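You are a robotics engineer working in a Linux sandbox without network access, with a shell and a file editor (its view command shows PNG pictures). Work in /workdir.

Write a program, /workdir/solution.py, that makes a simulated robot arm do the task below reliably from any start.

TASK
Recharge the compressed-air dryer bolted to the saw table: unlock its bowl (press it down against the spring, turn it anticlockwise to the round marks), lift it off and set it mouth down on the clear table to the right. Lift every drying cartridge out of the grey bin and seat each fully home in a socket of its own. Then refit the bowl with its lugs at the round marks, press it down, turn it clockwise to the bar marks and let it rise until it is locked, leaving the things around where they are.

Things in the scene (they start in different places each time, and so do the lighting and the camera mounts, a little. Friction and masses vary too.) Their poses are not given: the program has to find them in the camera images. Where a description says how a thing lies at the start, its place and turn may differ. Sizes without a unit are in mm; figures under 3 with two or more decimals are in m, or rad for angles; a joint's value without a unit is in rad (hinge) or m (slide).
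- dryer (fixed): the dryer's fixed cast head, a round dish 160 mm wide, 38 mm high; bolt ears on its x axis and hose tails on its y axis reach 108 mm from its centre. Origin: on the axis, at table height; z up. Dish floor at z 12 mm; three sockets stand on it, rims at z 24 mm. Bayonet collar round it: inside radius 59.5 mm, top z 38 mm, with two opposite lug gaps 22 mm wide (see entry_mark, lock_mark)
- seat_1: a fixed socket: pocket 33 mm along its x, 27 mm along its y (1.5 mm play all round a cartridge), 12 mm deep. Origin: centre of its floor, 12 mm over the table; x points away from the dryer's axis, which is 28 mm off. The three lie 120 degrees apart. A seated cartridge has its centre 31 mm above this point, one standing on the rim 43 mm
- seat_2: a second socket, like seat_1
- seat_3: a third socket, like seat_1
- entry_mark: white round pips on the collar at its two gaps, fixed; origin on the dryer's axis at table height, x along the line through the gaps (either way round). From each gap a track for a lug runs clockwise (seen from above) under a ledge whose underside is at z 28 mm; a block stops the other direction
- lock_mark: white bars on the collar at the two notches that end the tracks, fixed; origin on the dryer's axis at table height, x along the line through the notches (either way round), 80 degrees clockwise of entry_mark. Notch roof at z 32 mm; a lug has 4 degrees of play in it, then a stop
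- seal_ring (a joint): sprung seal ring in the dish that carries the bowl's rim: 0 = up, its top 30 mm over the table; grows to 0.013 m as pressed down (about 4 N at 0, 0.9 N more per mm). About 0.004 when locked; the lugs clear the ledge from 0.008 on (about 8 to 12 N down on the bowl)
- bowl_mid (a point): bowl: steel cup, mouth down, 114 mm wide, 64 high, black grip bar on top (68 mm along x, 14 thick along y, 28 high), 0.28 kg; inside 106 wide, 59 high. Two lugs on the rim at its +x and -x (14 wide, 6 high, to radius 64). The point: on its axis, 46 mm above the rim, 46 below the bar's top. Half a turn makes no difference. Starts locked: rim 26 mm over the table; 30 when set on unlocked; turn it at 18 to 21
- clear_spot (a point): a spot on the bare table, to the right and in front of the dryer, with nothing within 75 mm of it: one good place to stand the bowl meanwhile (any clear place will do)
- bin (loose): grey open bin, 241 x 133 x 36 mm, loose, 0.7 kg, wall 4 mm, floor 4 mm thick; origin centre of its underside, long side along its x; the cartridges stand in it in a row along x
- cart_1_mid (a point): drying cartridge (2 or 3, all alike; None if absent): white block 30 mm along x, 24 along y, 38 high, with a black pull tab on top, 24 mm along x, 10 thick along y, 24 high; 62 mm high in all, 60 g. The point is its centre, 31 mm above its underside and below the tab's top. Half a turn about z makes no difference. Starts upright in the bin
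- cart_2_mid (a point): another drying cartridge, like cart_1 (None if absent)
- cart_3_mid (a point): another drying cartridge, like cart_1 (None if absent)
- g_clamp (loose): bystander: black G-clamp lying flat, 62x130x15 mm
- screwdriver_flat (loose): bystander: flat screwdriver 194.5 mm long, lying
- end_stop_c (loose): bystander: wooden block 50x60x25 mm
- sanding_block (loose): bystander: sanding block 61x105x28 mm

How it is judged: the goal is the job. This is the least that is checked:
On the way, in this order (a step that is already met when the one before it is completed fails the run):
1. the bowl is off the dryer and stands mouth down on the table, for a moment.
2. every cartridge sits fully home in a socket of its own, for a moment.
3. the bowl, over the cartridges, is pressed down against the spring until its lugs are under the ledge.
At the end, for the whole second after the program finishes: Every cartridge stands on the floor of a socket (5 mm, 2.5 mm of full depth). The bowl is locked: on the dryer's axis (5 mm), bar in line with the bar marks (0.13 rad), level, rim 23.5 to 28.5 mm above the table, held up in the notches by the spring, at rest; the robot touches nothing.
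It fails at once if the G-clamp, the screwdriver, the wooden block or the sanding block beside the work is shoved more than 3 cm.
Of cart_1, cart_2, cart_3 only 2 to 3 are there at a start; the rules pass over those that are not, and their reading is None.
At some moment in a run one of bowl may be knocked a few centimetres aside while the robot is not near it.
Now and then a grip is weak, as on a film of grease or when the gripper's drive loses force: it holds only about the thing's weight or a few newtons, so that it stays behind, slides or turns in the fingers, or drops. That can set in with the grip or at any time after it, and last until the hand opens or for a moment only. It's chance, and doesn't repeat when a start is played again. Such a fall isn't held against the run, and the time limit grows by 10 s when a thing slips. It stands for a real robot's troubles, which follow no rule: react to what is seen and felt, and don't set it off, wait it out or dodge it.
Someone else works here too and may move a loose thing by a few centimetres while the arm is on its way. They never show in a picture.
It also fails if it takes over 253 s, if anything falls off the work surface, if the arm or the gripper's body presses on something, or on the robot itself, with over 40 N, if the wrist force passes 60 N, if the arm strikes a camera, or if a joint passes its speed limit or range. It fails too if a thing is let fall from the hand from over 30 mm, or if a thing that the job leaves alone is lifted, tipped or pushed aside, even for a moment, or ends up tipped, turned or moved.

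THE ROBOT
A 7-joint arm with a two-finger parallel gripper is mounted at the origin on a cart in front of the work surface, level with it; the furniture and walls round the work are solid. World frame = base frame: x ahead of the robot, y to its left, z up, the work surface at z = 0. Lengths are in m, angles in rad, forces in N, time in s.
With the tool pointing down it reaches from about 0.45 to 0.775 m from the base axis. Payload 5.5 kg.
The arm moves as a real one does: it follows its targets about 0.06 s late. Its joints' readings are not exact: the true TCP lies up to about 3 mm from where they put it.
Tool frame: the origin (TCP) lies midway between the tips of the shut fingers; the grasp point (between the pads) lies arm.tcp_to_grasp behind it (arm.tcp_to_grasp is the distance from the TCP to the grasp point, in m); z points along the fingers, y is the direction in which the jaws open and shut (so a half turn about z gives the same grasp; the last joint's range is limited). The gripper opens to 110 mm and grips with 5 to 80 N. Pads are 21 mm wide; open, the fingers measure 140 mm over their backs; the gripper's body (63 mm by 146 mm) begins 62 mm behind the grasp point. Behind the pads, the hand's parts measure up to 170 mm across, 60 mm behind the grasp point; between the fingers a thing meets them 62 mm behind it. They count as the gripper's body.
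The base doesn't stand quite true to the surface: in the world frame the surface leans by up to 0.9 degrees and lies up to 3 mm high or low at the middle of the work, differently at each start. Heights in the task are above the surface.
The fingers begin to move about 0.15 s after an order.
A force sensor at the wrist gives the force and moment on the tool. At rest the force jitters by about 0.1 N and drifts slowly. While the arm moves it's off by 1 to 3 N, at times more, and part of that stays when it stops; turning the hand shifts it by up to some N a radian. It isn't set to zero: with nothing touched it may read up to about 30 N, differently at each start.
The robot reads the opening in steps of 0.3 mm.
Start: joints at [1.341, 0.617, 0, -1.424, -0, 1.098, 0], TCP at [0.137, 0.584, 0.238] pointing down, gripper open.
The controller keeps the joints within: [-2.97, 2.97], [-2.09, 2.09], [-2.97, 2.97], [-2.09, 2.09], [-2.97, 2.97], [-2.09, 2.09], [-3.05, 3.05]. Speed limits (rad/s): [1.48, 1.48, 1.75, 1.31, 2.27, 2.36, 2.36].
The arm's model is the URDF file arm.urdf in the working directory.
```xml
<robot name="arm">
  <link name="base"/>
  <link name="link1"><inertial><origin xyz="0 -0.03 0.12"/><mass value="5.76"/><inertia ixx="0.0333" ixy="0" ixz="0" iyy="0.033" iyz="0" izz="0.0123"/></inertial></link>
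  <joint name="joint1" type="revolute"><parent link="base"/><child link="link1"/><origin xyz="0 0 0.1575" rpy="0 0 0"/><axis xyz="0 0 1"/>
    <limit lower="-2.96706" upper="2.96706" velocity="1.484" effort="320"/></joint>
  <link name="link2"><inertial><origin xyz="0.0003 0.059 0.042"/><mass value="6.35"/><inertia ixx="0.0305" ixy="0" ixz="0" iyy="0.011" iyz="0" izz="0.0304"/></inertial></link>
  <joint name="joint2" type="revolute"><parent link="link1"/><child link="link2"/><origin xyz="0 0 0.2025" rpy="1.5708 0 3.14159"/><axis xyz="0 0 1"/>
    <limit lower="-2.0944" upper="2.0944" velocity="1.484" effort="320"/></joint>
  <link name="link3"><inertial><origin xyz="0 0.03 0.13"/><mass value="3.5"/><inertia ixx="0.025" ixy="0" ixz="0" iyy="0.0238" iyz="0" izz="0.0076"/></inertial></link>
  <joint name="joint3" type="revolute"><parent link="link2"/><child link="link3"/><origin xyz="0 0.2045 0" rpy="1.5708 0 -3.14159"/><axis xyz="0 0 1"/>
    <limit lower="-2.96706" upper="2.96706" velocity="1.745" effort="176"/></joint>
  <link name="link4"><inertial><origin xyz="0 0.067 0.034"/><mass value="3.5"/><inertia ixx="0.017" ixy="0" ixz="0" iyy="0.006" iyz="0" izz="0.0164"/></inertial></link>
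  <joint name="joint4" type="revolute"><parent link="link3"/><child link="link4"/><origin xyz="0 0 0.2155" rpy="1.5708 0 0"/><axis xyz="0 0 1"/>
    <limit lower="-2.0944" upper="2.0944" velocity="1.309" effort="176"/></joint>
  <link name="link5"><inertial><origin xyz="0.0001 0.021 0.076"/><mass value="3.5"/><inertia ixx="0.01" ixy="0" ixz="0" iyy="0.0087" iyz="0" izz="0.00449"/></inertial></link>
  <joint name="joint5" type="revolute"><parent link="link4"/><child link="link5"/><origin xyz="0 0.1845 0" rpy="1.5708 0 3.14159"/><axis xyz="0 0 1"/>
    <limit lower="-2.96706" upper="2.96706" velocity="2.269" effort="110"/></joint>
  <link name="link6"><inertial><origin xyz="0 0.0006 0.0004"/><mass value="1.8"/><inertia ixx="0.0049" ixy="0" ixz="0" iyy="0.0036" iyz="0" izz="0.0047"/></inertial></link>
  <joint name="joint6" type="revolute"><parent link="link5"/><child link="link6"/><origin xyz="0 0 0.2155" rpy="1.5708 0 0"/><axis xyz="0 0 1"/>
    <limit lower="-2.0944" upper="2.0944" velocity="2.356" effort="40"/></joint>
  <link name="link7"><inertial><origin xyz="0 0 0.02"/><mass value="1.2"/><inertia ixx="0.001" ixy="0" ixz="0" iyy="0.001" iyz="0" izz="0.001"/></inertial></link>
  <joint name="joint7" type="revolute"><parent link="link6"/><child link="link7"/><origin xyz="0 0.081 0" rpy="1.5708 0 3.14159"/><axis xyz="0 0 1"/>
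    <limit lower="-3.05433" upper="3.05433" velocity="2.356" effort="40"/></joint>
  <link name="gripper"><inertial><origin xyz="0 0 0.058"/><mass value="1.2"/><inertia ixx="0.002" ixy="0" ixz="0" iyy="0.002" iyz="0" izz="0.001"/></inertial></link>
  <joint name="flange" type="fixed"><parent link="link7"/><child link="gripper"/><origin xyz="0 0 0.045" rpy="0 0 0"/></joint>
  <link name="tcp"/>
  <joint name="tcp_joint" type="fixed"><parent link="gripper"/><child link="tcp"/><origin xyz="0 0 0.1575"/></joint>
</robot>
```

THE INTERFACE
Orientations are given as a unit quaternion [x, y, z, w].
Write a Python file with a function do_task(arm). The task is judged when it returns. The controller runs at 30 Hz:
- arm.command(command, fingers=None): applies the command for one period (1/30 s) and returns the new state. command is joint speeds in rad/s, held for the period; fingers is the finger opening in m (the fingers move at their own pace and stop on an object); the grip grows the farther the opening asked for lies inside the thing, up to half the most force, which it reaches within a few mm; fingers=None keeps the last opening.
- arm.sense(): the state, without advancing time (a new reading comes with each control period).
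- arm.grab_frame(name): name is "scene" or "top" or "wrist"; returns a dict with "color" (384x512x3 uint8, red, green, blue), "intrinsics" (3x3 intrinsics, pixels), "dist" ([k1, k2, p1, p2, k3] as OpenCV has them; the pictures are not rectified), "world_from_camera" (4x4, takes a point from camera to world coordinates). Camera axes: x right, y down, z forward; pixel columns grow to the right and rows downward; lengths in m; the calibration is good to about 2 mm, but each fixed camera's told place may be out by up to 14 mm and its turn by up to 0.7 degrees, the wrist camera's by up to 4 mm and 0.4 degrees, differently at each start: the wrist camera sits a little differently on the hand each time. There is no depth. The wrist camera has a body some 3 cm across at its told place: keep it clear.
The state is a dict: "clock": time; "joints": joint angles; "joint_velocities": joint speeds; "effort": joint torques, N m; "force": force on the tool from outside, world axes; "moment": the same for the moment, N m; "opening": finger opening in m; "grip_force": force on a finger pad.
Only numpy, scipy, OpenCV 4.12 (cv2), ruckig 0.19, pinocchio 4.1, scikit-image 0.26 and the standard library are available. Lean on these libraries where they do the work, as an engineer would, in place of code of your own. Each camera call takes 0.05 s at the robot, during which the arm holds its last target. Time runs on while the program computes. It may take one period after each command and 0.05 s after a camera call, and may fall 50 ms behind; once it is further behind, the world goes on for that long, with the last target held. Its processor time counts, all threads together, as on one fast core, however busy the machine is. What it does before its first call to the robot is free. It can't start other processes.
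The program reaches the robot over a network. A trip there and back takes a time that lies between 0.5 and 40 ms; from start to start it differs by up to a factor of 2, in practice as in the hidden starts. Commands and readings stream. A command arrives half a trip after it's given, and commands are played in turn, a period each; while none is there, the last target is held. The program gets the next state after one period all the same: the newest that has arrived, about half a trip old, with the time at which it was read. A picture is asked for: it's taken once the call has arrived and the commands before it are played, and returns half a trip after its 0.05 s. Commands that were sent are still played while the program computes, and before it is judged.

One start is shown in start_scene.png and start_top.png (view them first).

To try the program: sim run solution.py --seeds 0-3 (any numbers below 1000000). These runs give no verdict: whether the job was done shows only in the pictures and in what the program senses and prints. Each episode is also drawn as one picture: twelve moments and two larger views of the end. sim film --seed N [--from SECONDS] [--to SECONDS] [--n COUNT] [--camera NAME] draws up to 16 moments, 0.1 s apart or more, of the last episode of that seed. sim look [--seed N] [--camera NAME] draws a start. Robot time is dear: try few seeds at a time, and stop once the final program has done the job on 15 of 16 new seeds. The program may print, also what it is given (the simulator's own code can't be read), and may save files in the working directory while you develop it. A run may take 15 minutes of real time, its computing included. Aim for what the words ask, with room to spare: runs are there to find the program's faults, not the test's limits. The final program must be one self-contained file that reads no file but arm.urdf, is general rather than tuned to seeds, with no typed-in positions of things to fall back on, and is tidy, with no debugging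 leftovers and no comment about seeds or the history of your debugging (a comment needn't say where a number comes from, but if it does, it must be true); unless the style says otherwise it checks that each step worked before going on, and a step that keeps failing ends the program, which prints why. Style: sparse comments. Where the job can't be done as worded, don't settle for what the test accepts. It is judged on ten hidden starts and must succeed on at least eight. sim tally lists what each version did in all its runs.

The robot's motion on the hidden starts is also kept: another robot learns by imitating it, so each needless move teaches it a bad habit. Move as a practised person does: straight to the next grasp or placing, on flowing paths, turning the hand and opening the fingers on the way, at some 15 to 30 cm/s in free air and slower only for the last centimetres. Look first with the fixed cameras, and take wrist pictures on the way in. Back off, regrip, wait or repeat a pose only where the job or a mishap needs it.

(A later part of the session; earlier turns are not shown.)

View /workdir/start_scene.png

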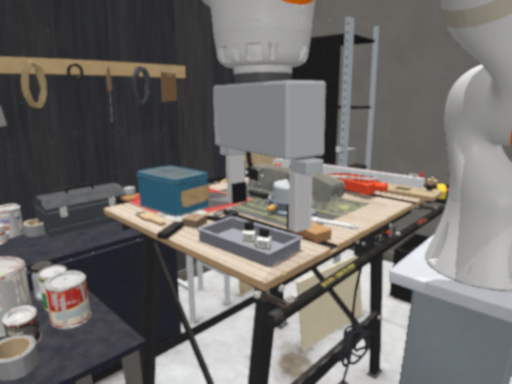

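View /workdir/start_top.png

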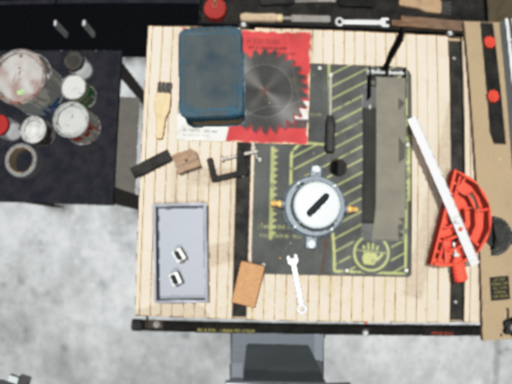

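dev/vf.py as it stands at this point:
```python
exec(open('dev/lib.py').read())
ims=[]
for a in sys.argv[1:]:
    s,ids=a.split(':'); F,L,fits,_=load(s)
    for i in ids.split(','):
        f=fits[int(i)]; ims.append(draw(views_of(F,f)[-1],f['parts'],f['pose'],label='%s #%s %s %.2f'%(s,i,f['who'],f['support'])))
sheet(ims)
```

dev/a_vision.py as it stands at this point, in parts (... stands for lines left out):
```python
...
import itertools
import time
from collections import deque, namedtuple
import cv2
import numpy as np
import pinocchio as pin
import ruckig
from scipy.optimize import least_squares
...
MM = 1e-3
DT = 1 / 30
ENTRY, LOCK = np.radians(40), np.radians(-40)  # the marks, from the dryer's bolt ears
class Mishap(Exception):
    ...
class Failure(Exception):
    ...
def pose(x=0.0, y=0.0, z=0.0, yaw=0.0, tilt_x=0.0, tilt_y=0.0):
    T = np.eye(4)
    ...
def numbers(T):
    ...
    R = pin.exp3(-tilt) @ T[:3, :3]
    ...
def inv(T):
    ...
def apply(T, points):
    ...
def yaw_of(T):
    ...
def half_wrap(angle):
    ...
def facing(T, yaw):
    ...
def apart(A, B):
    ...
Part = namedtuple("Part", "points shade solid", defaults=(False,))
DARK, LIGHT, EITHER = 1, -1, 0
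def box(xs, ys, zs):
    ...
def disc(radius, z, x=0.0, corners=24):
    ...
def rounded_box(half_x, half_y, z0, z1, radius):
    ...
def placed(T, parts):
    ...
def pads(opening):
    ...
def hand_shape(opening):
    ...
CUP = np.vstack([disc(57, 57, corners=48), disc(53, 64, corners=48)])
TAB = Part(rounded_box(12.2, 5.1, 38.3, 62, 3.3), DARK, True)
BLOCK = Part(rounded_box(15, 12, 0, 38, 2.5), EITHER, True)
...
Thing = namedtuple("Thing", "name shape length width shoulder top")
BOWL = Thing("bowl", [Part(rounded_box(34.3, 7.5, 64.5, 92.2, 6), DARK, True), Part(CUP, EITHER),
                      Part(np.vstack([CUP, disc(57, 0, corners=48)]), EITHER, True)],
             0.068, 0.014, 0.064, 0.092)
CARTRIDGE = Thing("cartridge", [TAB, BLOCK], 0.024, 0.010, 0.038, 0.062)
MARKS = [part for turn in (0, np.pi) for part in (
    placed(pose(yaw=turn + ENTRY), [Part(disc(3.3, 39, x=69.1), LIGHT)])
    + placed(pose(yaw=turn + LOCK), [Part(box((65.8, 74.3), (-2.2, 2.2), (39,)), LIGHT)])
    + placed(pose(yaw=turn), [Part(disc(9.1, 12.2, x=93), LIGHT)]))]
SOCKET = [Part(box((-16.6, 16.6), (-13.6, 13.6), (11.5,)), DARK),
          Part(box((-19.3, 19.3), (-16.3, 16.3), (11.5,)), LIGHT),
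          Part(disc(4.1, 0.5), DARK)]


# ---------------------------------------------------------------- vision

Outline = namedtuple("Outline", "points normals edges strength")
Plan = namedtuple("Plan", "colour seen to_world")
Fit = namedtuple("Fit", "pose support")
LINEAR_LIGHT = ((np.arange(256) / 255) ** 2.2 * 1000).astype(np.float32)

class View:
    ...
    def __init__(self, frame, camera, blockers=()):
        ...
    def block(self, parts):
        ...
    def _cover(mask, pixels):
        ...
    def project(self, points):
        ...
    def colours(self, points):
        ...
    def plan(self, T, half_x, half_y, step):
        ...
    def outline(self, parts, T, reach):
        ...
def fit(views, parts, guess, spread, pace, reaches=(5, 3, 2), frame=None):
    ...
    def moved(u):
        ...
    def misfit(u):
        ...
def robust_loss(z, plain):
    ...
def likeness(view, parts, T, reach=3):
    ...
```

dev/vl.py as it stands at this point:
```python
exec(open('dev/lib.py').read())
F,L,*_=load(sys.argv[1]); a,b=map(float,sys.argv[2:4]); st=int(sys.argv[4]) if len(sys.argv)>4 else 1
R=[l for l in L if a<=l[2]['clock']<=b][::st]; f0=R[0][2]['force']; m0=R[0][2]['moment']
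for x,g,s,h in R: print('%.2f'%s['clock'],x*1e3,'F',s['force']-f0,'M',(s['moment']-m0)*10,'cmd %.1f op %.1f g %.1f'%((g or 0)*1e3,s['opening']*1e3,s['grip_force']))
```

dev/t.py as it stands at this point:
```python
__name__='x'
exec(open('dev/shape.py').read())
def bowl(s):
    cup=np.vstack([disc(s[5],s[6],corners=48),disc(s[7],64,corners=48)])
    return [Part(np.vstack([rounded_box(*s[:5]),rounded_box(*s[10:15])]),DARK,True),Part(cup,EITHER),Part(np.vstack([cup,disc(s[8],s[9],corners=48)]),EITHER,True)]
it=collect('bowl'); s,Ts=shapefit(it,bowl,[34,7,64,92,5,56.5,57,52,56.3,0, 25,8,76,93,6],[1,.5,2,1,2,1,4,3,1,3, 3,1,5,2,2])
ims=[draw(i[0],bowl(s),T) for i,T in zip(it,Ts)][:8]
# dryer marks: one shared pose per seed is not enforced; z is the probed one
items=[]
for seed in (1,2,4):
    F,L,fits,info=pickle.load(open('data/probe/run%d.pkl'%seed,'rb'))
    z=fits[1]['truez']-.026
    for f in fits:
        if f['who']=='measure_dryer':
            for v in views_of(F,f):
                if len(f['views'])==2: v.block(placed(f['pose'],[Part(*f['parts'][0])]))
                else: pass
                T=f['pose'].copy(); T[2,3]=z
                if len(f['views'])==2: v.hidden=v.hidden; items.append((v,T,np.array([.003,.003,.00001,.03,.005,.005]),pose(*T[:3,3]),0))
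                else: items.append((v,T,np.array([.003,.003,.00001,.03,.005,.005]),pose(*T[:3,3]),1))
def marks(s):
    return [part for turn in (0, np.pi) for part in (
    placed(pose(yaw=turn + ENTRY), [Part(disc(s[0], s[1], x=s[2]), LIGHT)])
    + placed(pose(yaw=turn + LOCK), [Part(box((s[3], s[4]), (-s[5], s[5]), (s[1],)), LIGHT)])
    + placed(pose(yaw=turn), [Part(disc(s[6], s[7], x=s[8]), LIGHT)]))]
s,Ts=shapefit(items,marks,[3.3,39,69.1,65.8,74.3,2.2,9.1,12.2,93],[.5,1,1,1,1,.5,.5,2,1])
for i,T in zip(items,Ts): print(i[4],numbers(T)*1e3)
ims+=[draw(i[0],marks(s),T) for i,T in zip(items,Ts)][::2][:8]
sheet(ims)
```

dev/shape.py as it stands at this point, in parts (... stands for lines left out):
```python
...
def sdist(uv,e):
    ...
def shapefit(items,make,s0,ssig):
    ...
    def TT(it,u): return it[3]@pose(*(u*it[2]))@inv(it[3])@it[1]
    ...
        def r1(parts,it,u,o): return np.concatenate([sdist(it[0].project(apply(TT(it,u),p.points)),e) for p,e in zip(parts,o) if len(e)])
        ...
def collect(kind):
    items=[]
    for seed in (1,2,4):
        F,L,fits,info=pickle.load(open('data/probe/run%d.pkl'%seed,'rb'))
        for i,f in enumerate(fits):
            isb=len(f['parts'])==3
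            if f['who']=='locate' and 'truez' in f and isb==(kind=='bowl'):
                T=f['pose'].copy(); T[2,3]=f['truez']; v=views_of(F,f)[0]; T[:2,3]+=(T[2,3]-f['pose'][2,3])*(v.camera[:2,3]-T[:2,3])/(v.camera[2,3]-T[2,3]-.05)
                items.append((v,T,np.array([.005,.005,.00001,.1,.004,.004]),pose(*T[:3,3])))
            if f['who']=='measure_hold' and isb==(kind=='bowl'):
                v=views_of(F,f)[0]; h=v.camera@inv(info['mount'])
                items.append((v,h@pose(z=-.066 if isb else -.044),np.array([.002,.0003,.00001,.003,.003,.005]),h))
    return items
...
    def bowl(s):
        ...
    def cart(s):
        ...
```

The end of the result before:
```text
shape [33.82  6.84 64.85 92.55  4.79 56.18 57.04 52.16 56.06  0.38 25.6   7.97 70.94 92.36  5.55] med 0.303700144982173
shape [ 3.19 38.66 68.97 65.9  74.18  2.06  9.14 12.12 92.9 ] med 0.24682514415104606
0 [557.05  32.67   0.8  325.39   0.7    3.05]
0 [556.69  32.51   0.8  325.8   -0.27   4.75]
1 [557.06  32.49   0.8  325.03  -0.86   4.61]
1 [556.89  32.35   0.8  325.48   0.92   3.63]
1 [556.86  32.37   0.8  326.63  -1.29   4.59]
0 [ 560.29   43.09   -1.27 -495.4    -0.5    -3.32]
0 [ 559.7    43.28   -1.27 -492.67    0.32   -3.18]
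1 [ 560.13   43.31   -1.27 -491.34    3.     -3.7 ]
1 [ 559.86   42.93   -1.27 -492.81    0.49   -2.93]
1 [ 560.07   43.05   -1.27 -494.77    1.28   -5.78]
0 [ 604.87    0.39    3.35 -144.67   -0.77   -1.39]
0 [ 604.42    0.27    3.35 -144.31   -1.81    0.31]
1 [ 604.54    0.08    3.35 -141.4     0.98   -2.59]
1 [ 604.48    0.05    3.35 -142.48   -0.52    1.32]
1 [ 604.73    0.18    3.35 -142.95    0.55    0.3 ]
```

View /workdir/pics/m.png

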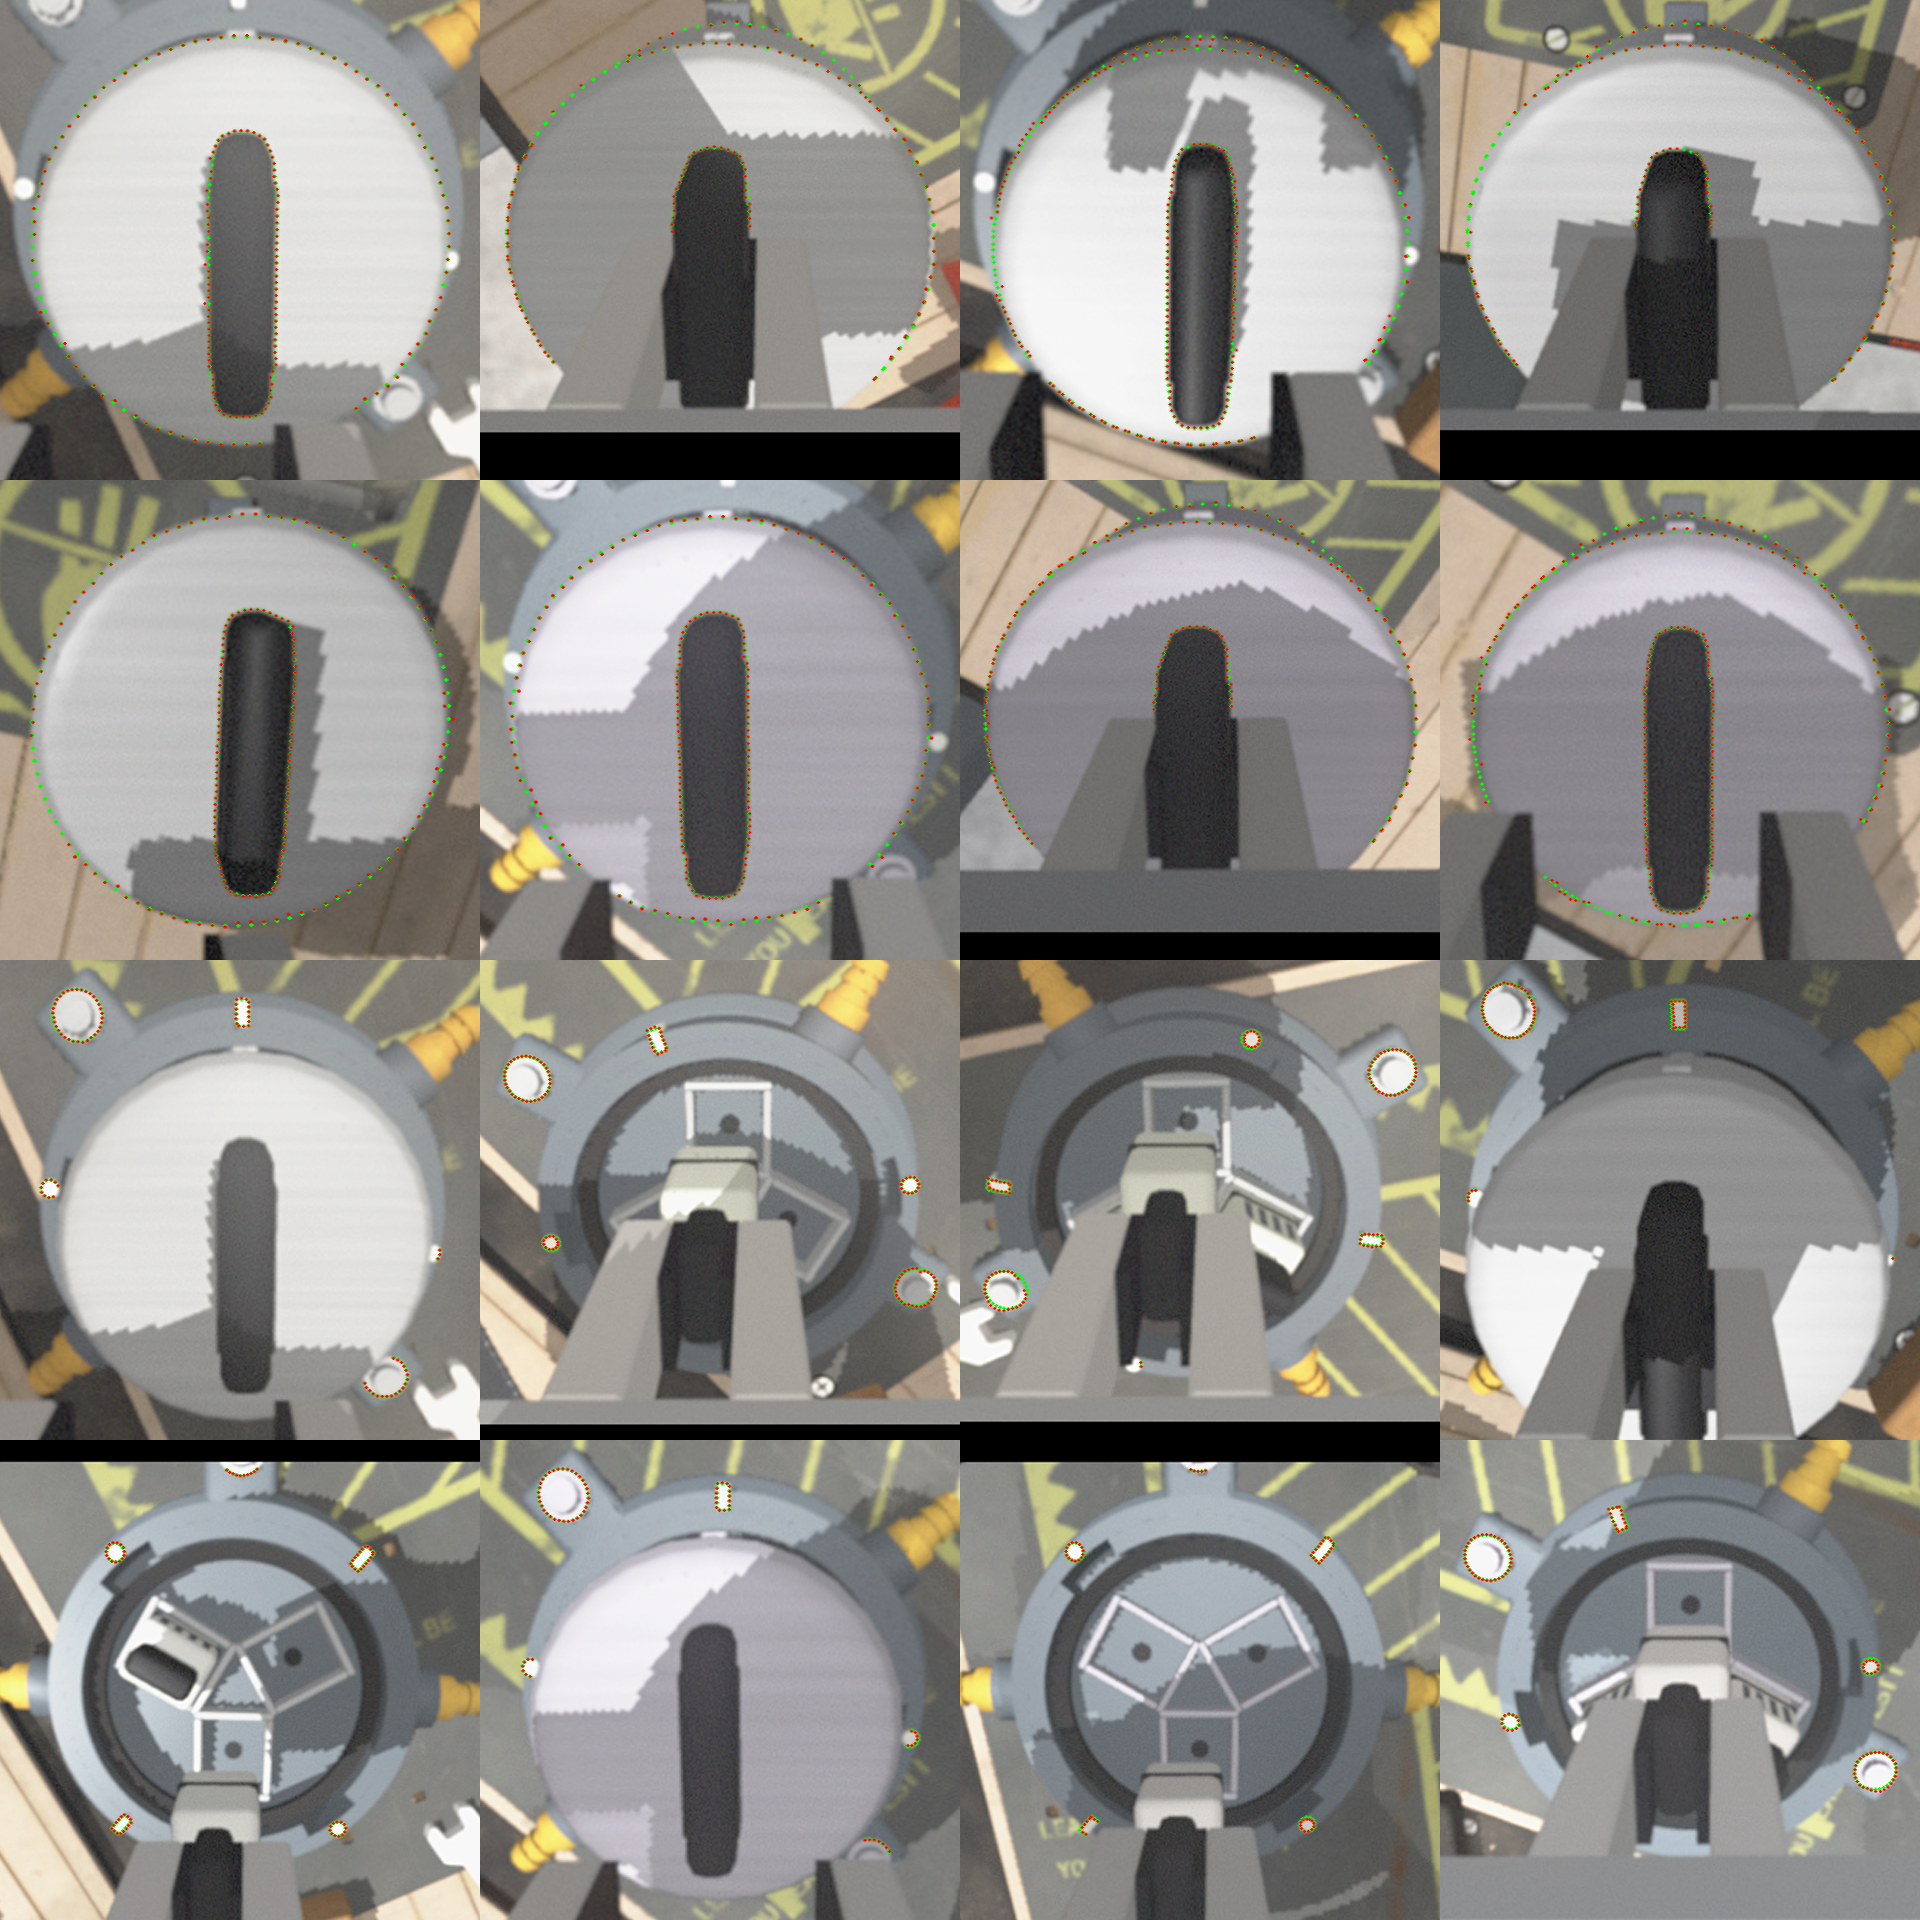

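```bash
cd /workdir; python3 - <<'E'
s=open('dev/a_vision.py').read()
a=s.index('CUP = '); b=s.index('# ---------------------------------------------------------------- vision')
s=s[:a]+'''BAR = Part(np.vstack([rounded_box(33.8, 6.9, 64.8, 92.4, 4.8), rounded_box(25.6, 8, 71, 92.4, 5.5)]), DARK, True)
DOME = Part(np.vstack([disc(56.2, 57, corners=48), disc(52.2, 64, corners=48)]), EITHER)
CUP = Part(np.vstack([DOME.points, disc(56.2, 0.4, corners=48)]), EITHER, True)
TAB = Part(rounded_box(12.1, 5.05, 37.8, 61.9, 3.2), DARK, True)
BLOCK = Part(rounded_box(14.8, 11.6, 0.7, 37.3, 2.1), EITHER)
BAND = [Part(rounded_box(15, 12, 24, 38, 2.5), None, True), Part(rounded_box(14.8, 11.6, 10.5, 30, 2.1), DARK)]
MARKS = [part for turn in (0, np.pi) for part in (
    placed(pose(yaw=turn + ENTRY), [Part(disc(3.2, 38.7, x=69), LIGHT)])
    + placed(pose(yaw=turn + LOCK), [Part(box((65.9, 74.2), (-2.1, 2.1), (38.7,)), LIGHT)])
    + placed(pose(yaw=turn), [Part(disc(9.1, 12.1, x=92.9), LIGHT)]))]
SOCKETS = [pose(yaw=k * 2 * np.pi / 3) @ pose(0.028, 0, 0.012) for k in range(3)]

# The grip (bar or tab) is length by width and rises from shoulder to top.
Thing = namedtuple("Thing", "name shape length width shoulder top")
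BOWL = Thing("bowl", [BAR, DOME, CUP], 0.068, 0.014, 0.064, 0.092)
CARTRIDGE = Thing("cartridge", [TAB, BLOCK] + BAND, 0.024, 0.010, 0.038, 0.062)


'''+s[b:]
s=s.replace("Part(rounded_box(14.8, 11.6, 10.5, 30, 2.1), DARK)]","Part(rounded_box(14.8, 11.6, 0, 0, 2.1) * (1, 1, 0) + (0, 0, 12.6 * MM), DARK)]")
s=s.replace("[1.5 * u]","[0.6 * u]")
open('dev/a_vision.py','w').write(s)
E
cat > dev/t.py <<'E'
exec(open('dev/lib.py').read())
np.set_printoptions(precision=1)
no=lambda:0
for seed in (1,2,4):
    F,L,fits,info=pickle.load(open('data/probe/run%d.pkl'%seed,'rb'))
    zd=fits[1]['truez']-.026
    for i,f in enumerate(fits):
        isb=len(f['parts'])==3; th=BOWL if isb else CARTRIDGE; V=views_of(F,f)
        if f['who']=='locate' and 'truez' in f:
            r=fit(V,th.shape,f['guess'],np.array([.006,.006,.005,.15,.003,.003]),no,reaches=(7,4,2)); print(seed,'locate',th.name,'zerr %.1f s %.2f'%((r.pose[2,3]-f['truez'])*1e3,r.support))
        if f['who']=='measure_hold':
            h=V[0].camera@inv(info['mount']); g=h@pose(z=-.066 if isb else -.044)
            r=fit(V,th.shape,g,np.array([.003,.0002,.003,.003,.003,.05]),no,frame=h@pose(z=.0125)); print(seed,'   hold',th.name,numbers(inv(g)@r.pose)*1e3,'s %.2f'%r.support)
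        if f['who']=='measure_dryer':
            cov=[Part(*f['parts'][0])] if len(V)==2 else []
            for W in ([V[:1],V] if len(V)==2 else [V]):
                r=fit(W,cov+MARKS,f['guess'],np.array([.003,.003,.003,.03,.008,.008]),no); print(seed,'      dryer',len(W),'zerr %.1f'%((r.pose[2,3]-zd)*1e3),numbers(r.pose)*1e3,'s %.2f'%r.support)
F,L,fits,info=pickle.load(open('data/probe/run3.pkl','rb')); f=fits[1]; V=views_of(F,f)
r=fit(V,BOWL.shape,f['guess'],np.array([.006,.006,.005,.15,.003,.003]),no,reaches=(7,4,2)); print(r.support); ims=[draw(V[0],BOWL.shape,r.pose)]
F,L,fits,info=pickle.load(open('data/probe/run1.pkl','rb')); f=fits[16]; V=views_of(F,f)
r=fit(V,BOWL.shape,f['guess'],np.array([.006,.006,.005,.15,.003,.003]),no,reaches=(7,4,2)); print(r.support); ims+=[draw(V[0],BOWL.shape,r.pose)]
sheet(ims,2)
E
python3 dev/t.py; python3 dev/vl.py 1 30.3 31.1 2; python3 dev/vl.py 1 39.2 39.9 2; echo; python3 dev/vl.py 4 45.8 47 1; echo; python3 dev/vl.py 2 46.3 47
```

View /workdir/pics/m.png

```text
1 locate bowl zerr -0.1 s 0.85
1       dryer 1 zerr -0.2 [557.   32.6   0.6 325.7  -0.2   4.7] s 1.00
1       dryer 2 zerr -0.6 [556.8  32.7   0.1 325.7   0.6   5.5] s 0.99
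1    hold bowl [ 0.6  0.  -0.2 -0.3  1.6  1.5] s 0.74
1 locate cartridge zerr -0.3 s 0.93
1    hold cartridge [ 0.4 -0.3  0.7 -0.3 -2.4  3.4] s 0.86
1       dryer 1 zerr 0.1 [557.1  32.5   0.9 325.5  -2.    7.1] s 1.00
1 locate cartridge zerr -0.3 s 0.90
1    hold cartridge [ 0.3  0.1  0.2 -0.1  0.8  5.5] s 0.84
1       dryer 1 zerr 0.0 [556.8  32.3   0.8 325.6   0.2   6.9] s 1.00
1 locate cartridge zerr 0.4 s 0.93
1    hold cartridge [-1.1  0.1  1.4 -0.2  0.9 58.5] s 0.49
1       dryer 1 zerr 0.4 [556.9  32.4   1.2 325.7  -6.1   7.9] s 0.86
2 locate bowl zerr -0.2 s 0.80
2       dryer 1 zerr -0.5 [ 560.3   43.    -1.7 -494.9   -2.8   -5.1] s 0.99
2       dryer 2 zerr -0.9 [ 560.1   43.5   -2.2 -494.7    4.    -8.3] s 0.93
2    hold bowl [ 0.1  0.  -0.2  0.3  0.4  3.4] s 0.76
2 locate cartridge zerr 1.2 s 0.87
2    hold cartridge [  1.2   0.2  -1.3   0.7   1.  -26.8] s 0.79
2       dryer 1 zerr -0.5 [ 560.2   43.4   -1.7 -492.4    7.8   -7.3] s 0.91
2 locate cartridge zerr -0.5 s 0.90
2    hold cartridge [ 1.1 -0.1  0.2 -0.1 -0.2 -1.2] s 0.89
2       dryer 1 zerr -0.2 [ 559.9   43.    -1.5 -492.7    1.3   -5. ] s 1.00
2 locate cartridge zerr -1.2 s 0.86
2    hold cartridge [ 2.2 -0.3  1.8  0.1 -2.  -0.8] s 0.75
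2       dryer 1 zerr -0.1 [ 560.1   43.2   -1.3 -495.2    4.8   -9.4] s 0.94
2 locate bowl zerr -0.9 s 0.80
4 locate bowl zerr -0.7 s 0.86
4       dryer 1 zerr -0.5 [ 604.9    0.4    2.9 -144.8   -2.1    1.5] s 1.00
4       dryer 2 zerr -0.4 [ 604.6    0.3    3.  -144.5   -3.4    0.8] s 1.00
4    hold bowl [ 0.9 -0.1  0.3 -0.9 -0.7 -3. ] s 0.84
4 locate cartridge zerr -2.0 s 0.95
4    hold cartridge [ 0.4 -0.   0.  -0.1  0.2  7.8] s 0.89
4       dryer 1 zerr 0.2 [ 604.4    0.2    3.5 -141.7    3.2    0.8] s 0.93
4 locate cartridge zerr -2.2 s 0.93
4    hold cartridge [ 0.9 -0.1  0.7  0.5 -1.4  6.4] s 0.82
4       dryer 1 zerr 0.2 [ 604.5    0.     3.6 -143.1   -1.8    4.9] s 0.89
4 locate cartridge zerr -2.0 s 0.94
4    hold cartridge [ 0.9 -0.1 -0.6 -0.5 -1.4  1.2] s 0.88
4       dryer 1 zerr 0.2 [ 604.7    0.1    3.6 -142.7    1.     2. ] s 0.95
4 locate bowl zerr 0.4 s 0.78
0.862453531598513
0.7529411764705882
30.32 [530.1  23.2  66.8 325.9   4.2  -5.5] F [0. 0. 0.] M [0. 0. 0.] cmd 2.0 op 9.6 g 40.0
30.39 [530.1  23.2  65.8 325.9   4.2  -5.5] F [-0.1  0.3  0.1] M [-0.1  0.1  0. ] cmd 2.0 op 9.6 g 40.0
30.46 [530.1  23.2  64.8 325.9   4.2  -5.5] F [ 0.3  0.  -0. ] M [ 0.  0. -0.] cmd 2.0 op 9.6 g 40.0
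30.52 [530.1  23.2  63.8 325.9   4.2  -5.5] F [ 0.3 -0.1  0.1] M [0. 0. 0.] cmd 2.0 op 9.6 g 40.0
30.59 [530.1  23.2  62.8 325.9   4.2  -5.5] F [ 0.3 -0.2  0.1] M [ 0.  0. -0.] cmd 2.0 op 9.6 g 40.0
30.66 [530.1  23.2  61.8 325.9   4.2  -5.5] F [ 0.1 -0.1  0. ] M [ 0.   0.1 -0. ] cmd 2.0 op 9.6 g 40.0
30.73 [530.1  23.2  60.8 325.9   4.2  -5.5] F [0.1 0.1 0.2] M [-0.   0.1  0. ] cmd 2.0 op 9.6 g 40.0
30.79 [530.1  23.2  59.8 325.9   4.2  -5.5] F [-7.1 -0.4 28.9] M [-0.  12.1  0.2] cmd 2.0 op 9.6 g 40.0
30.86 [530.1  23.2  60.8 325.9   4.2  -5.4] F [-5.8 -0.4 23.5] M [-0.5 13.3  0.2] cmd 24.0 op 9.6 g 40.0
30.93 [530.1  23.2  60.8 325.9   4.2  -5.4] F [-0.4 -0.1  4. ] M [0.1 1.1 0. ] cmd 24.0 op 9.6 g 40.0
30.99 [530.1  23.2  60.8 325.9   4.2  -5.4] F [-0.7 -0.3  6.3] M [0.1 1.5 0.1] cmd 24.0 op 9.6 g 40.0
39.21 [ 562.7   60.    67.6 1373.4   18.8   -2.4] F [0. 0. 0.] M [0. 0. 0.] cmd 2.0 op 9.6 g 40.0
39.27 [ 562.7   60.    66.6 1373.4   18.8   -2.4] F [-0.1 -0.3 -0.2] M [ 0.  0. -0.] cmd 2.0 op 9.6 g 40.0
39.34 [ 562.7   60.    65.6 1373.4   18.8   -2.4] F [ 0.1  0.1 -0.3] M [-0. -0. -0.] cmd 2.0 op 9.6 g 40.0
39.41 [ 562.7   60.    64.6 1373.4   18.8   -2.4] F [-0.1 -0.2 -0.2] M [ 0.1 -0.  -0. ] cmd 2.0 op 9.6 g 40.0
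39.48 [ 562.7   60.    63.6 1373.4   18.8   -2.4] F [ 0.  -0.  -0.4] M [ 0.  -0.  -0.1] cmd 2.0 op 9.6 g 40.0
39.54 [ 562.7   60.    62.6 1373.4   18.8   -2.4] F [ 0.  -0.2 -0. ] M [ 0.1 -0.1 -0. ] cmd 2.0 op 9.6 g 40.0
39.61 [ 562.7   60.    61.6 1373.4   18.8   -2.4] F [ 0.4 -0.2  0. ] M [ 0.  -0.1  0. ] cmd 2.0 op 9.6 g 40.0
39.67 [ 562.9   60.1   62.2 1373.4   18.9   -2.8] F [-7.4  0.6 45.4] M [ 1.4 17.   0.2] cmd 2.0 op 9.6 g 40.1
39.74 [ 562.9   60.1   62.2 1373.4   18.9   -2.8] F [-0.5 -0.6  3.2] M [-1.1  1.7 -0.1] cmd 24.0 op 9.6 g 40.0
39.81 [ 562.9   60.1   62.2 1373.4   18.9   -2.8] F [0.  0.2 5.7] M [ 0.5  0.8 -0. ] cmd 24.0 op 9.6 g 40.0
39.88 [ 562.9   60.1   62.2 1373.4   18.9   -2.8] F [-0.3 -0.2  0.3] M [ 0.1  0.1 -0.1] cmd 24.0 op 14.6 g 0.0

45.83 [ 407.  -224.2   71.7  550.6    0.7   -3.3] F [0. 0. 0.] M [0. 0. 0.] cmd 6.0 op 22.1 g 0.0
45.86 [ 407.  -224.2   71.7  550.6    0.7   -3.3] F [-0.2  0.   0.2] M [ 0. -0.  0.] cmd 6.0 op 22.1 g 0.0
45.89 [ 407.  -224.2   71.7  550.6    0.7   -3.3] F [ 0.2  0.2 -0.2] M [-0.1  0.  -0. ] cmd 6.0 op 22.1 g 0.0
45.92 [ 407.  -224.2   71.7  550.6    0.7   -3.3] F [ 0.2  0.1 -0.1] M [-0.1 -0.   0.1] cmd 6.0 op 19.0 g 0.0
45.96 [ 407.  -224.2   71.7  550.6    0.7   -3.3] F [ 0.2 -0.1  0.5] M [-0.9 -0.7  0.1] cmd 6.0 op 14.0 g 40.0
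45.99 [ 407.  -224.2   71.7  550.6    0.7   -3.3] F [-0.4  0.3  0.2] M [-0.6 -0.   0. ] cmd 6.0 op 14.0 g 40.0
46.02 [ 407.  -224.2   71.7  550.6    0.7   -3.3] F [-0.   0.4  0.4] M [-0.4 -0.1  0.1] cmd 6.0 op 14.0 g 40.0
46.06 [ 407.  -224.2   71.7  550.6    0.7   -3.3] F [-0.1  0.3  0.3] M [-0.5 -0.1  0.1] cmd 6.0 op 14.0 g 40.0
46.09 [ 407.  -224.2   72.   550.6    0.7   -3.3] F [ 0.   0.3 -0.6] M [-0.7 -0.3  0.1] cmd 6.0 op 14.0 g 40.0
46.12 [ 407.  -224.2   72.8  550.6    0.7   -3.3] F [ 0.  -0.1 -2.3] M [-1.  -0.8  0. ] cmd 6.0 op 14.0 g 30.0
46.16 [ 407.  -224.2   74.2  550.6    0.7   -3.3] F [-0.5 -0.1 -3.1] M [-0.5 -0.2  0. ] cmd 6.0 op 14.0 g 24.3
46.19 [ 406.9 -224.2   76.6  550.6    0.7   -3.3] F [-0.6 -0.3 -3.2] M [-0.8 -0.3  0. ] cmd 6.0 op 14.0 g 23.1
46.23 [ 406.9 -224.2   79.9  550.6    0.7   -3.3] F [-0.4 -0.1 -3.8] M [-0.8 -0.3  0. ] cmd 6.0 op 14.0 g 22.8
46.26 [ 406.9 -224.2   84.3  550.6    0.7   -3.3] F [-0.7  0.2 -3.9] M [-0.7 -0.3 -0. ] cmd 6.0 op 14.0 g 22.8
46.29 [ 406.9 -224.2   89.6  550.6    0.7   -3.3] F [-0.2 -0.4 -4.8] M [-0.6 -0.5 -0. ] cmd 6.0 op 14.0 g 22.8
46.33 [ 406.9 -224.2   95.9  550.6    0.7   -3.3] F [-0.8 -0.  -4.3] M [-0.1 -0.1  0. ] cmd 6.0 op 14.0 g 22.8
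46.36 [ 406.8 -224.2  102.9  550.6    0.7   -3.3] F [-0.9 -0.7 -4.3] M [-0.4 -0.1  0.1] cmd 6.0 op 13.7 g 22.8
46.39 [ 406.8 -224.2  110.4  550.6    0.7   -3.3] F [-0.3 -0.1 -4. ] M [-0.2 -0.   0. ] cmd 6.0 op 13.7 g 22.7
46.42 [ 406.8 -224.2  118.2  550.6    0.7   -3.3] F [-0.2  0.1 -2.8] M [0.  0.1 0.1] cmd 6.0 op 10.9 g 0.0
46.46 [ 406.7 -224.2  124.9  550.6    0.7   -3.3] F [ 0.3  0.7 -1.6] M [-0. -0.  0.] cmd 6.0 op 8.4 g 0.0
46.49 [ 406.7 -224.2  130.7  550.6    0.7   -3.3] F [0.2 0.7 1.4] M [-0.  -0.  -0.1] cmd 6.0 op 7.2 g 0.0
46.52 [ 406.7 -224.2  135.3  550.6    0.7   -3.3] F [-0.2  0.7  1.7] M [-0.1  0.   0.1] cmd 6.0 op 6.5 g 0.0
46.56 [ 406.7 -224.2  138.8  550.6    0.7   -3.3] F [-0.1  0.2  2.6] M [-0.2 -0.2 -0. ] cmd 6.0 op 6.2 g 0.0
46.59 [ 406.7 -224.2  141.4  550.6    0.7   -3.3] F [0.1 0.5 2.1] M [-0.1 -0.1 -0. ] cmd 6.0 op 6.2 g 0.0
46.62 [ 406.7 -224.2  143.   550.6    0.7   -3.3] F [0.1 0.5 2.2] M [0. 0. 0.] cmd 6.0 op 6.2 g 0.0
46.66 [ 406.7 -224.2  143.9  550.6    0.7   -3.3] F [-0.   0.3  1.7] M [ 0.  -0.1  0. ] cmd 6.0 op 5.9 g 0.0

46.33 [ 450.5 -242.8   60.   204.1    2.1   -2.4] F [0. 0. 0.] M [0. 0. 0.] cmd 22.0 op 22.1 g 0.0
46.36 [ 450.5 -242.8   59.8  204.1    2.1   -2.4] F [ 0.2  0.  -0.1] M [-0.   0.1 -0. ] cmd 22.0 op 22.1 g 0.0
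46.39 [ 450.5 -242.8   59.7  204.1    2.1   -2.4] F [-0.   0.1  0.4] M [ 0.  0. -0.] cmd 22.0 op 22.1 g 0.0
46.42 [ 450.5 -242.8   59.5  204.1    2.1   -2.4] F [0.1 0.2 0.4] M [-0.   0.1 -0. ] cmd 22.0 op 22.1 g 0.0
46.46 [ 450.5 -242.8   59.3  204.1    2.1   -2.4] F [ 0.  -0.2  0.3] M [-0.   0.1  0. ] cmd 22.0 op 22.1 g 0.0
46.49 [ 450.5 -242.8   59.2  204.1    2.1   -2.4] F [0.1 0.3 0.5] M [-0.   0.1 -0.1] cmd 22.0 op 22.1 g 0.0
46.52 [ 450.5 -242.8   59.   204.1    2.1   -2.4] F [0.1 0.4 0.9] M [ 0.5  0.1 -0.1] cmd 22.0 op 22.1 g 0.6
46.56 [ 450.5 -242.8   58.8  204.1    2.1   -2.4] F [-2.2  1.1 11.8] M [4.6 4.3 0.4] cmd 22.0 op 22.1 g 6.0
46.59 [ 450.5 -242.8   59.3  204.1    2.1   -2.4] F [-3.6  1.7 18.7] M [7.1 7.5 0.5] cmd 22.0 op 22.1 g 9.4
46.62 [ 450.5 -242.8   59.3  204.1    2.1   -2.4] F [-3.7  1.8 16. ] M [6.2 7.2 0.5] cmd 22.0 op 22.1 g 8.1
46.66 [ 450.5 -242.8   59.4  204.1    2.1   -2.4] F [-0.7  0.7  3.5] M [1.4 1.8 0.2] cmd 22.0 op 22.1 g 1.6
46.69 [ 450.5 -242.8   59.7  204.1    2.1   -2.4] F [-0.3  0.7  1.1] M [0.6 0.8 0.1] cmd 22.0 op 22.1 g 0.6
46.73 [ 450.5 -242.8   59.4  204.1    2.1   -2.4] F [-0.2  0.5 -0.4] M [-0.  0.  0.] cmd 22.0 op 22.1 g 0.0
```

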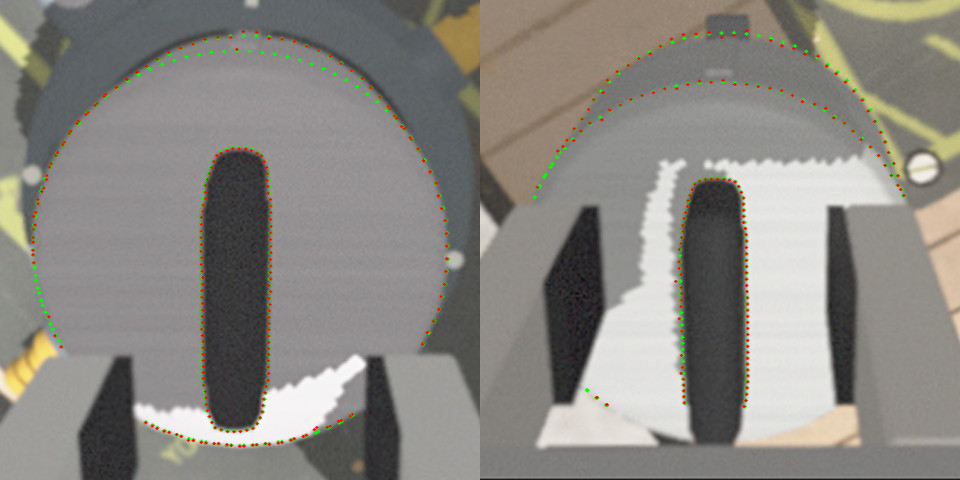

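```bash
cd /workdir; cat > dev/vg.py <<'E'
exec(open('dev/lib.py').read())
for seed in sys.argv[1:]:
    F,L,*_=load(seed); last=None; print('seed',seed)
    for x,g,s,h in L:
        k=(h, round(s['opening']*1e3,1), round(s['grip_force']/4)) if h else None
        if k!=last: print('  %.2f z%.0f'%(s['clock'],x[2]*1e3),'op %.1f g %.1f'%(s['opening']*1e3,s['grip_force']) if k else 'free',end='\n' if not k else ';')
        last=k
E
python3 dev/vg.py 1 2 4; python3 dev/vf.py 1:5,7,9,11,13,15 2:5,13; python3 dev/vl.py 1 26.3 27.6 2; sim film --seed 4 --from 45.9 --to 46.7 --n 8 --camera wrist
```

View /workdir/pics/m.png

```text
seed 1
  6.30 z93 op 14.0 g 40.0;  12.07 z69 free
  18.41 z49 op 10.0 g 39.9;  22.12 z56 free
  27.62 z49 op 10.0 g 40.0;  29.39 z122 op 10.0 g 30.0;  29.49 z119 op 10.0 g 5.1;  29.52 z116 op 9.6 g 40.0;  30.86 z61 free
  36.30 z50 op 10.0 g 40.0;  37.47 z129 op 10.0 g 30.0;  37.50 z129 op 10.0 g 9.5;  37.53 z129 op 10.0 g 4.6;  37.60 z129 op 9.6 g 40.0;  39.71 z62 free
seed 2
  6.61 z91 op 14.0 g 39.9;  13.22 z62 free
  19.31 z49 op 10.0 g 40.0;  22.96 z55 free
  28.26 z49 op 10.0 g 40.0;  31.97 z55 free
  37.21 z49 op 10.0 g 40.0;  41.25 z54 free
seed 4
  6.44 z95 op 14.0 g 40.0;  11.82 z72 free
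  17.98 z51 op 10.0 g 40.0;  21.56 z60 free
  26.88 z51 op 10.0 g 40.0;  30.66 z59 free
  35.95 z52 op 10.0 g 40.0;  39.99 z59 free
  46.06 z72 op 14.0 g 40.0;  46.12 z73 op 14.0 g 30.0;  46.16 z74 op 14.0 g 24.3;  46.36 z103 op 13.7 g 22.8;  46.42 z118 op 10.9 g 0.0;  46.46 z125 free
26.32 [ 497.   275.6   45.4 -462.8    1.6    1.1] F [0. 0. 0.] M [0. 0. 0.] cmd 18.0 op 18.0 g 0.0
26.39 [ 497.   275.6   45.1 -462.8    1.6    1.1] F [-0.5 -0.2 -0.2] M [ 0. -0. -0.] cmd 18.0 op 18.0 g 0.0
26.46 [ 497.   275.6   44.8 -462.8    1.6    1.1] F [-0.3 -0.3 -0. ] M [-0. -0. -0.] cmd 18.0 op 18.0 g 0.0
26.52 [ 497.   275.6   44.4 -462.8    1.6    1.1] F [-0.6 -0.2 -0.2] M [-0.1 -0.  -0.1] cmd 18.0 op 18.0 g 0.0
26.59 [ 497.   275.6   44.1 -462.8    1.6    1.1] F [-0.6  0.  -0.2] M [ 0.  -0.   0.1] cmd 18.0 op 18.0 g 0.0
26.66 [ 497.   275.6   43.8 -462.8    1.6    1.1] F [-0.2 -0.4  0. ] M [-0.  -0.   0.1] cmd 18.0 op 18.0 g 0.0
26.73 [ 497.   275.6   43.4 -462.8    1.6    1.1] F [-0.5 -0.3 -0.1] M [ 0.  -0.   0.1] cmd 18.0 op 18.0 g 0.0
26.79 [ 497.   275.6   43.1 -462.8    1.6    1.1] F [-0.4 -0.2  0.2] M [-0.  -0.   0.1] cmd 18.0 op 18.0 g 0.0
26.86 [ 497.   275.6   43.3 -462.8    1.6    1.1] F [-2.5 -1.5 12.5] M [-3.4  5.5  0. ] cmd 18.0 op 18.0 g 6.2
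26.93 [ 497.   275.6   43.4 -462.8    1.6    1.1] F [-1.3 -0.7  2.8] M [-0.9  1.9  0. ] cmd 18.0 op 18.0 g 1.0
26.99 [ 497.   275.6   44.4 -462.8    1.6    1.1] F [-0.3  0.  -0.2] M [ 0.  -0.1  0.1] cmd 18.0 op 18.0 g 0.0
27.06 [ 497.   275.6   46.1 -462.8    1.6    1.1] F [-0.5  0.2 -0.2] M [0.  0.1 0.1] cmd 18.0 op 18.0 g 0.0
27.12 [ 497.   275.6   48.  -462.8    1.6    1.1] F [-0.6 -0.7  0.2] M [0. 0. 0.] cmd 18.0 op 18.0 g 0.0
27.19 [ 497.   275.6   49.1 -462.8    1.6    1.1] F [-0.5 -0.1  0.3] M [-0.  -0.   0.1] cmd 18.0 op 18.0 g 0.0
27.26 [ 497.   275.6   49.3 -462.8    1.6    1.1] F [-0.6 -0.5  0.2] M [-0. -0.  0.] cmd 18.0 op 18.0 g 0.0
27.32 [ 497.   275.6   49.3 -462.8    1.6    1.1] F [-0.4 -0.1 -0.4] M [ 0. -0.  0.] cmd 2.0 op 18.0 g 0.0
27.39 [ 497.   275.6   49.3 -462.8    1.6    1.1] F [-0.6 -0.1 -0.4] M [ 0. -0.  0.] cmd 2.0 op 18.0 g 0.0
27.46 [ 497.   275.6   49.3 -462.8    1.6    1.1] F [-0.6 -0.4 -0.2] M [ 0.  0. -0.] cmd 2.0 op 18.0 g 0.0
27.52 [ 497.   275.6   49.3 -462.8    1.6    1.1] F [-0.6 -0.1 -0.9] M [ 0.2 -0.2  0.1] cmd 2.0 op 10.0 g 40.0
27.59 [ 497.   275.6   49.3 -462.8    1.6    1.1] F [-0.5 -0.3 -1. ] M [-0. -0. -0.] cmd 2.0 op 10.0 g 40.0
picture: /workdir/pics/part_1_4.png
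```

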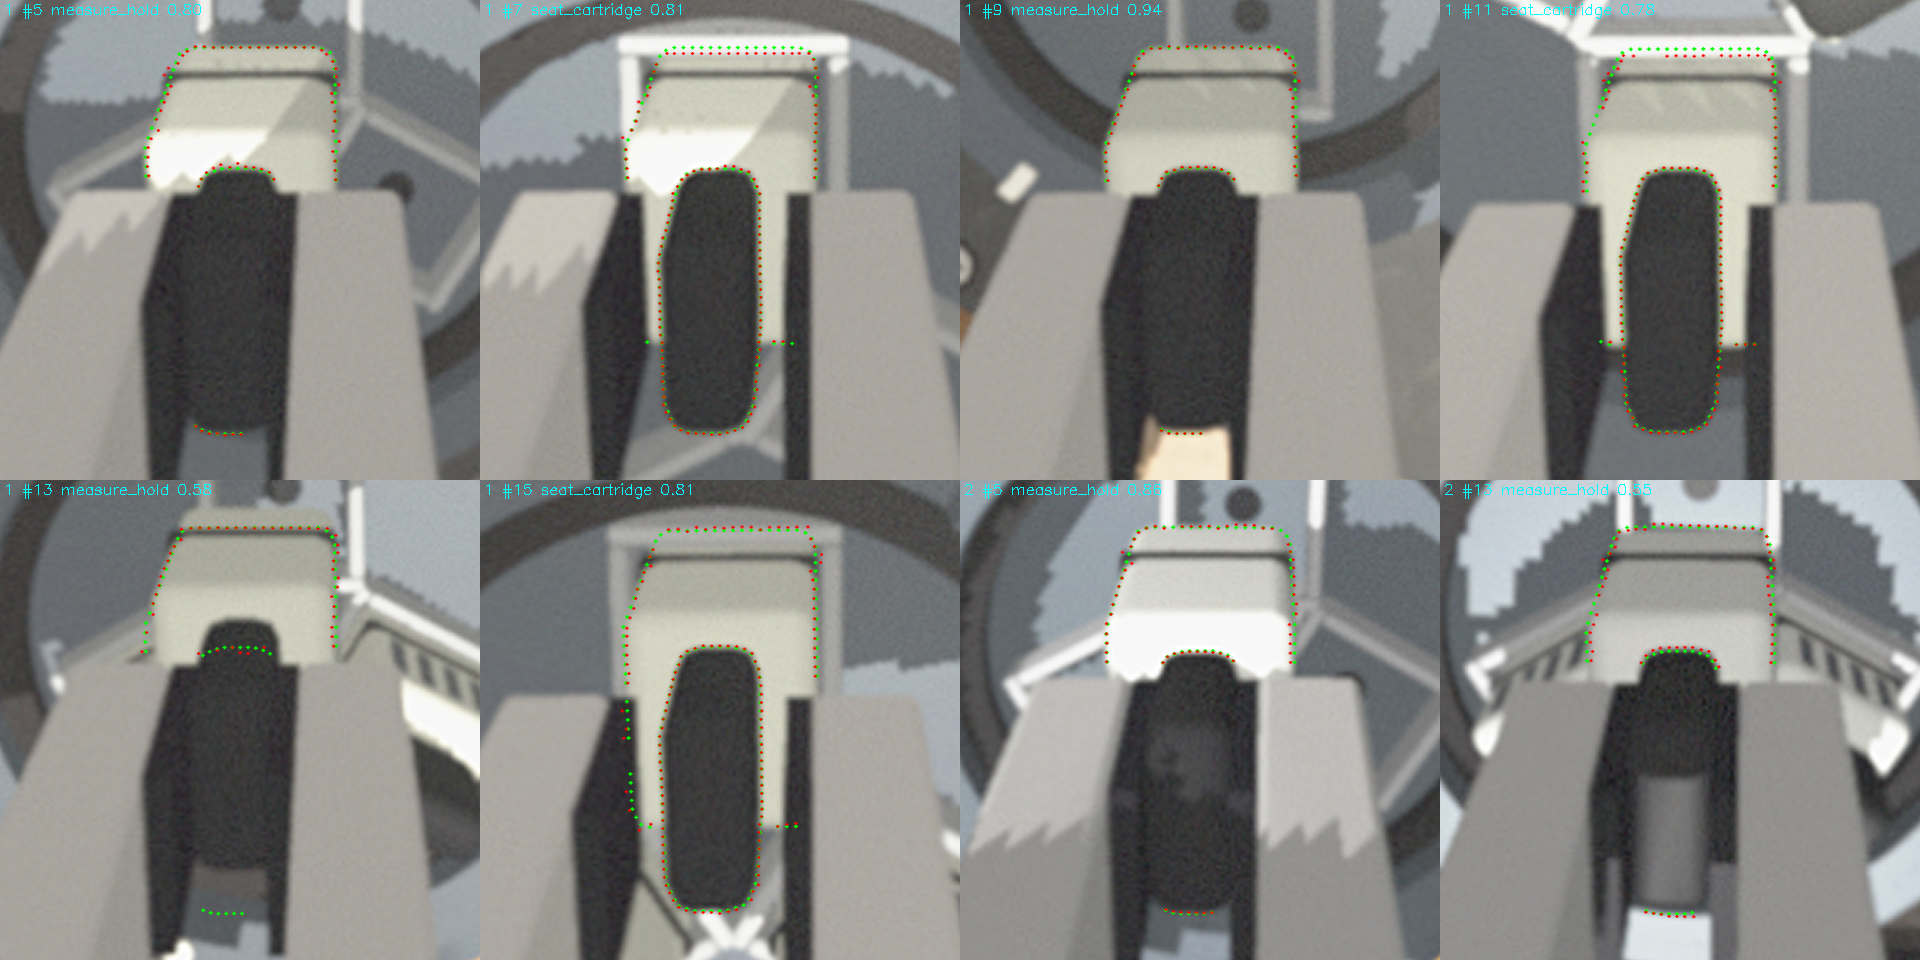

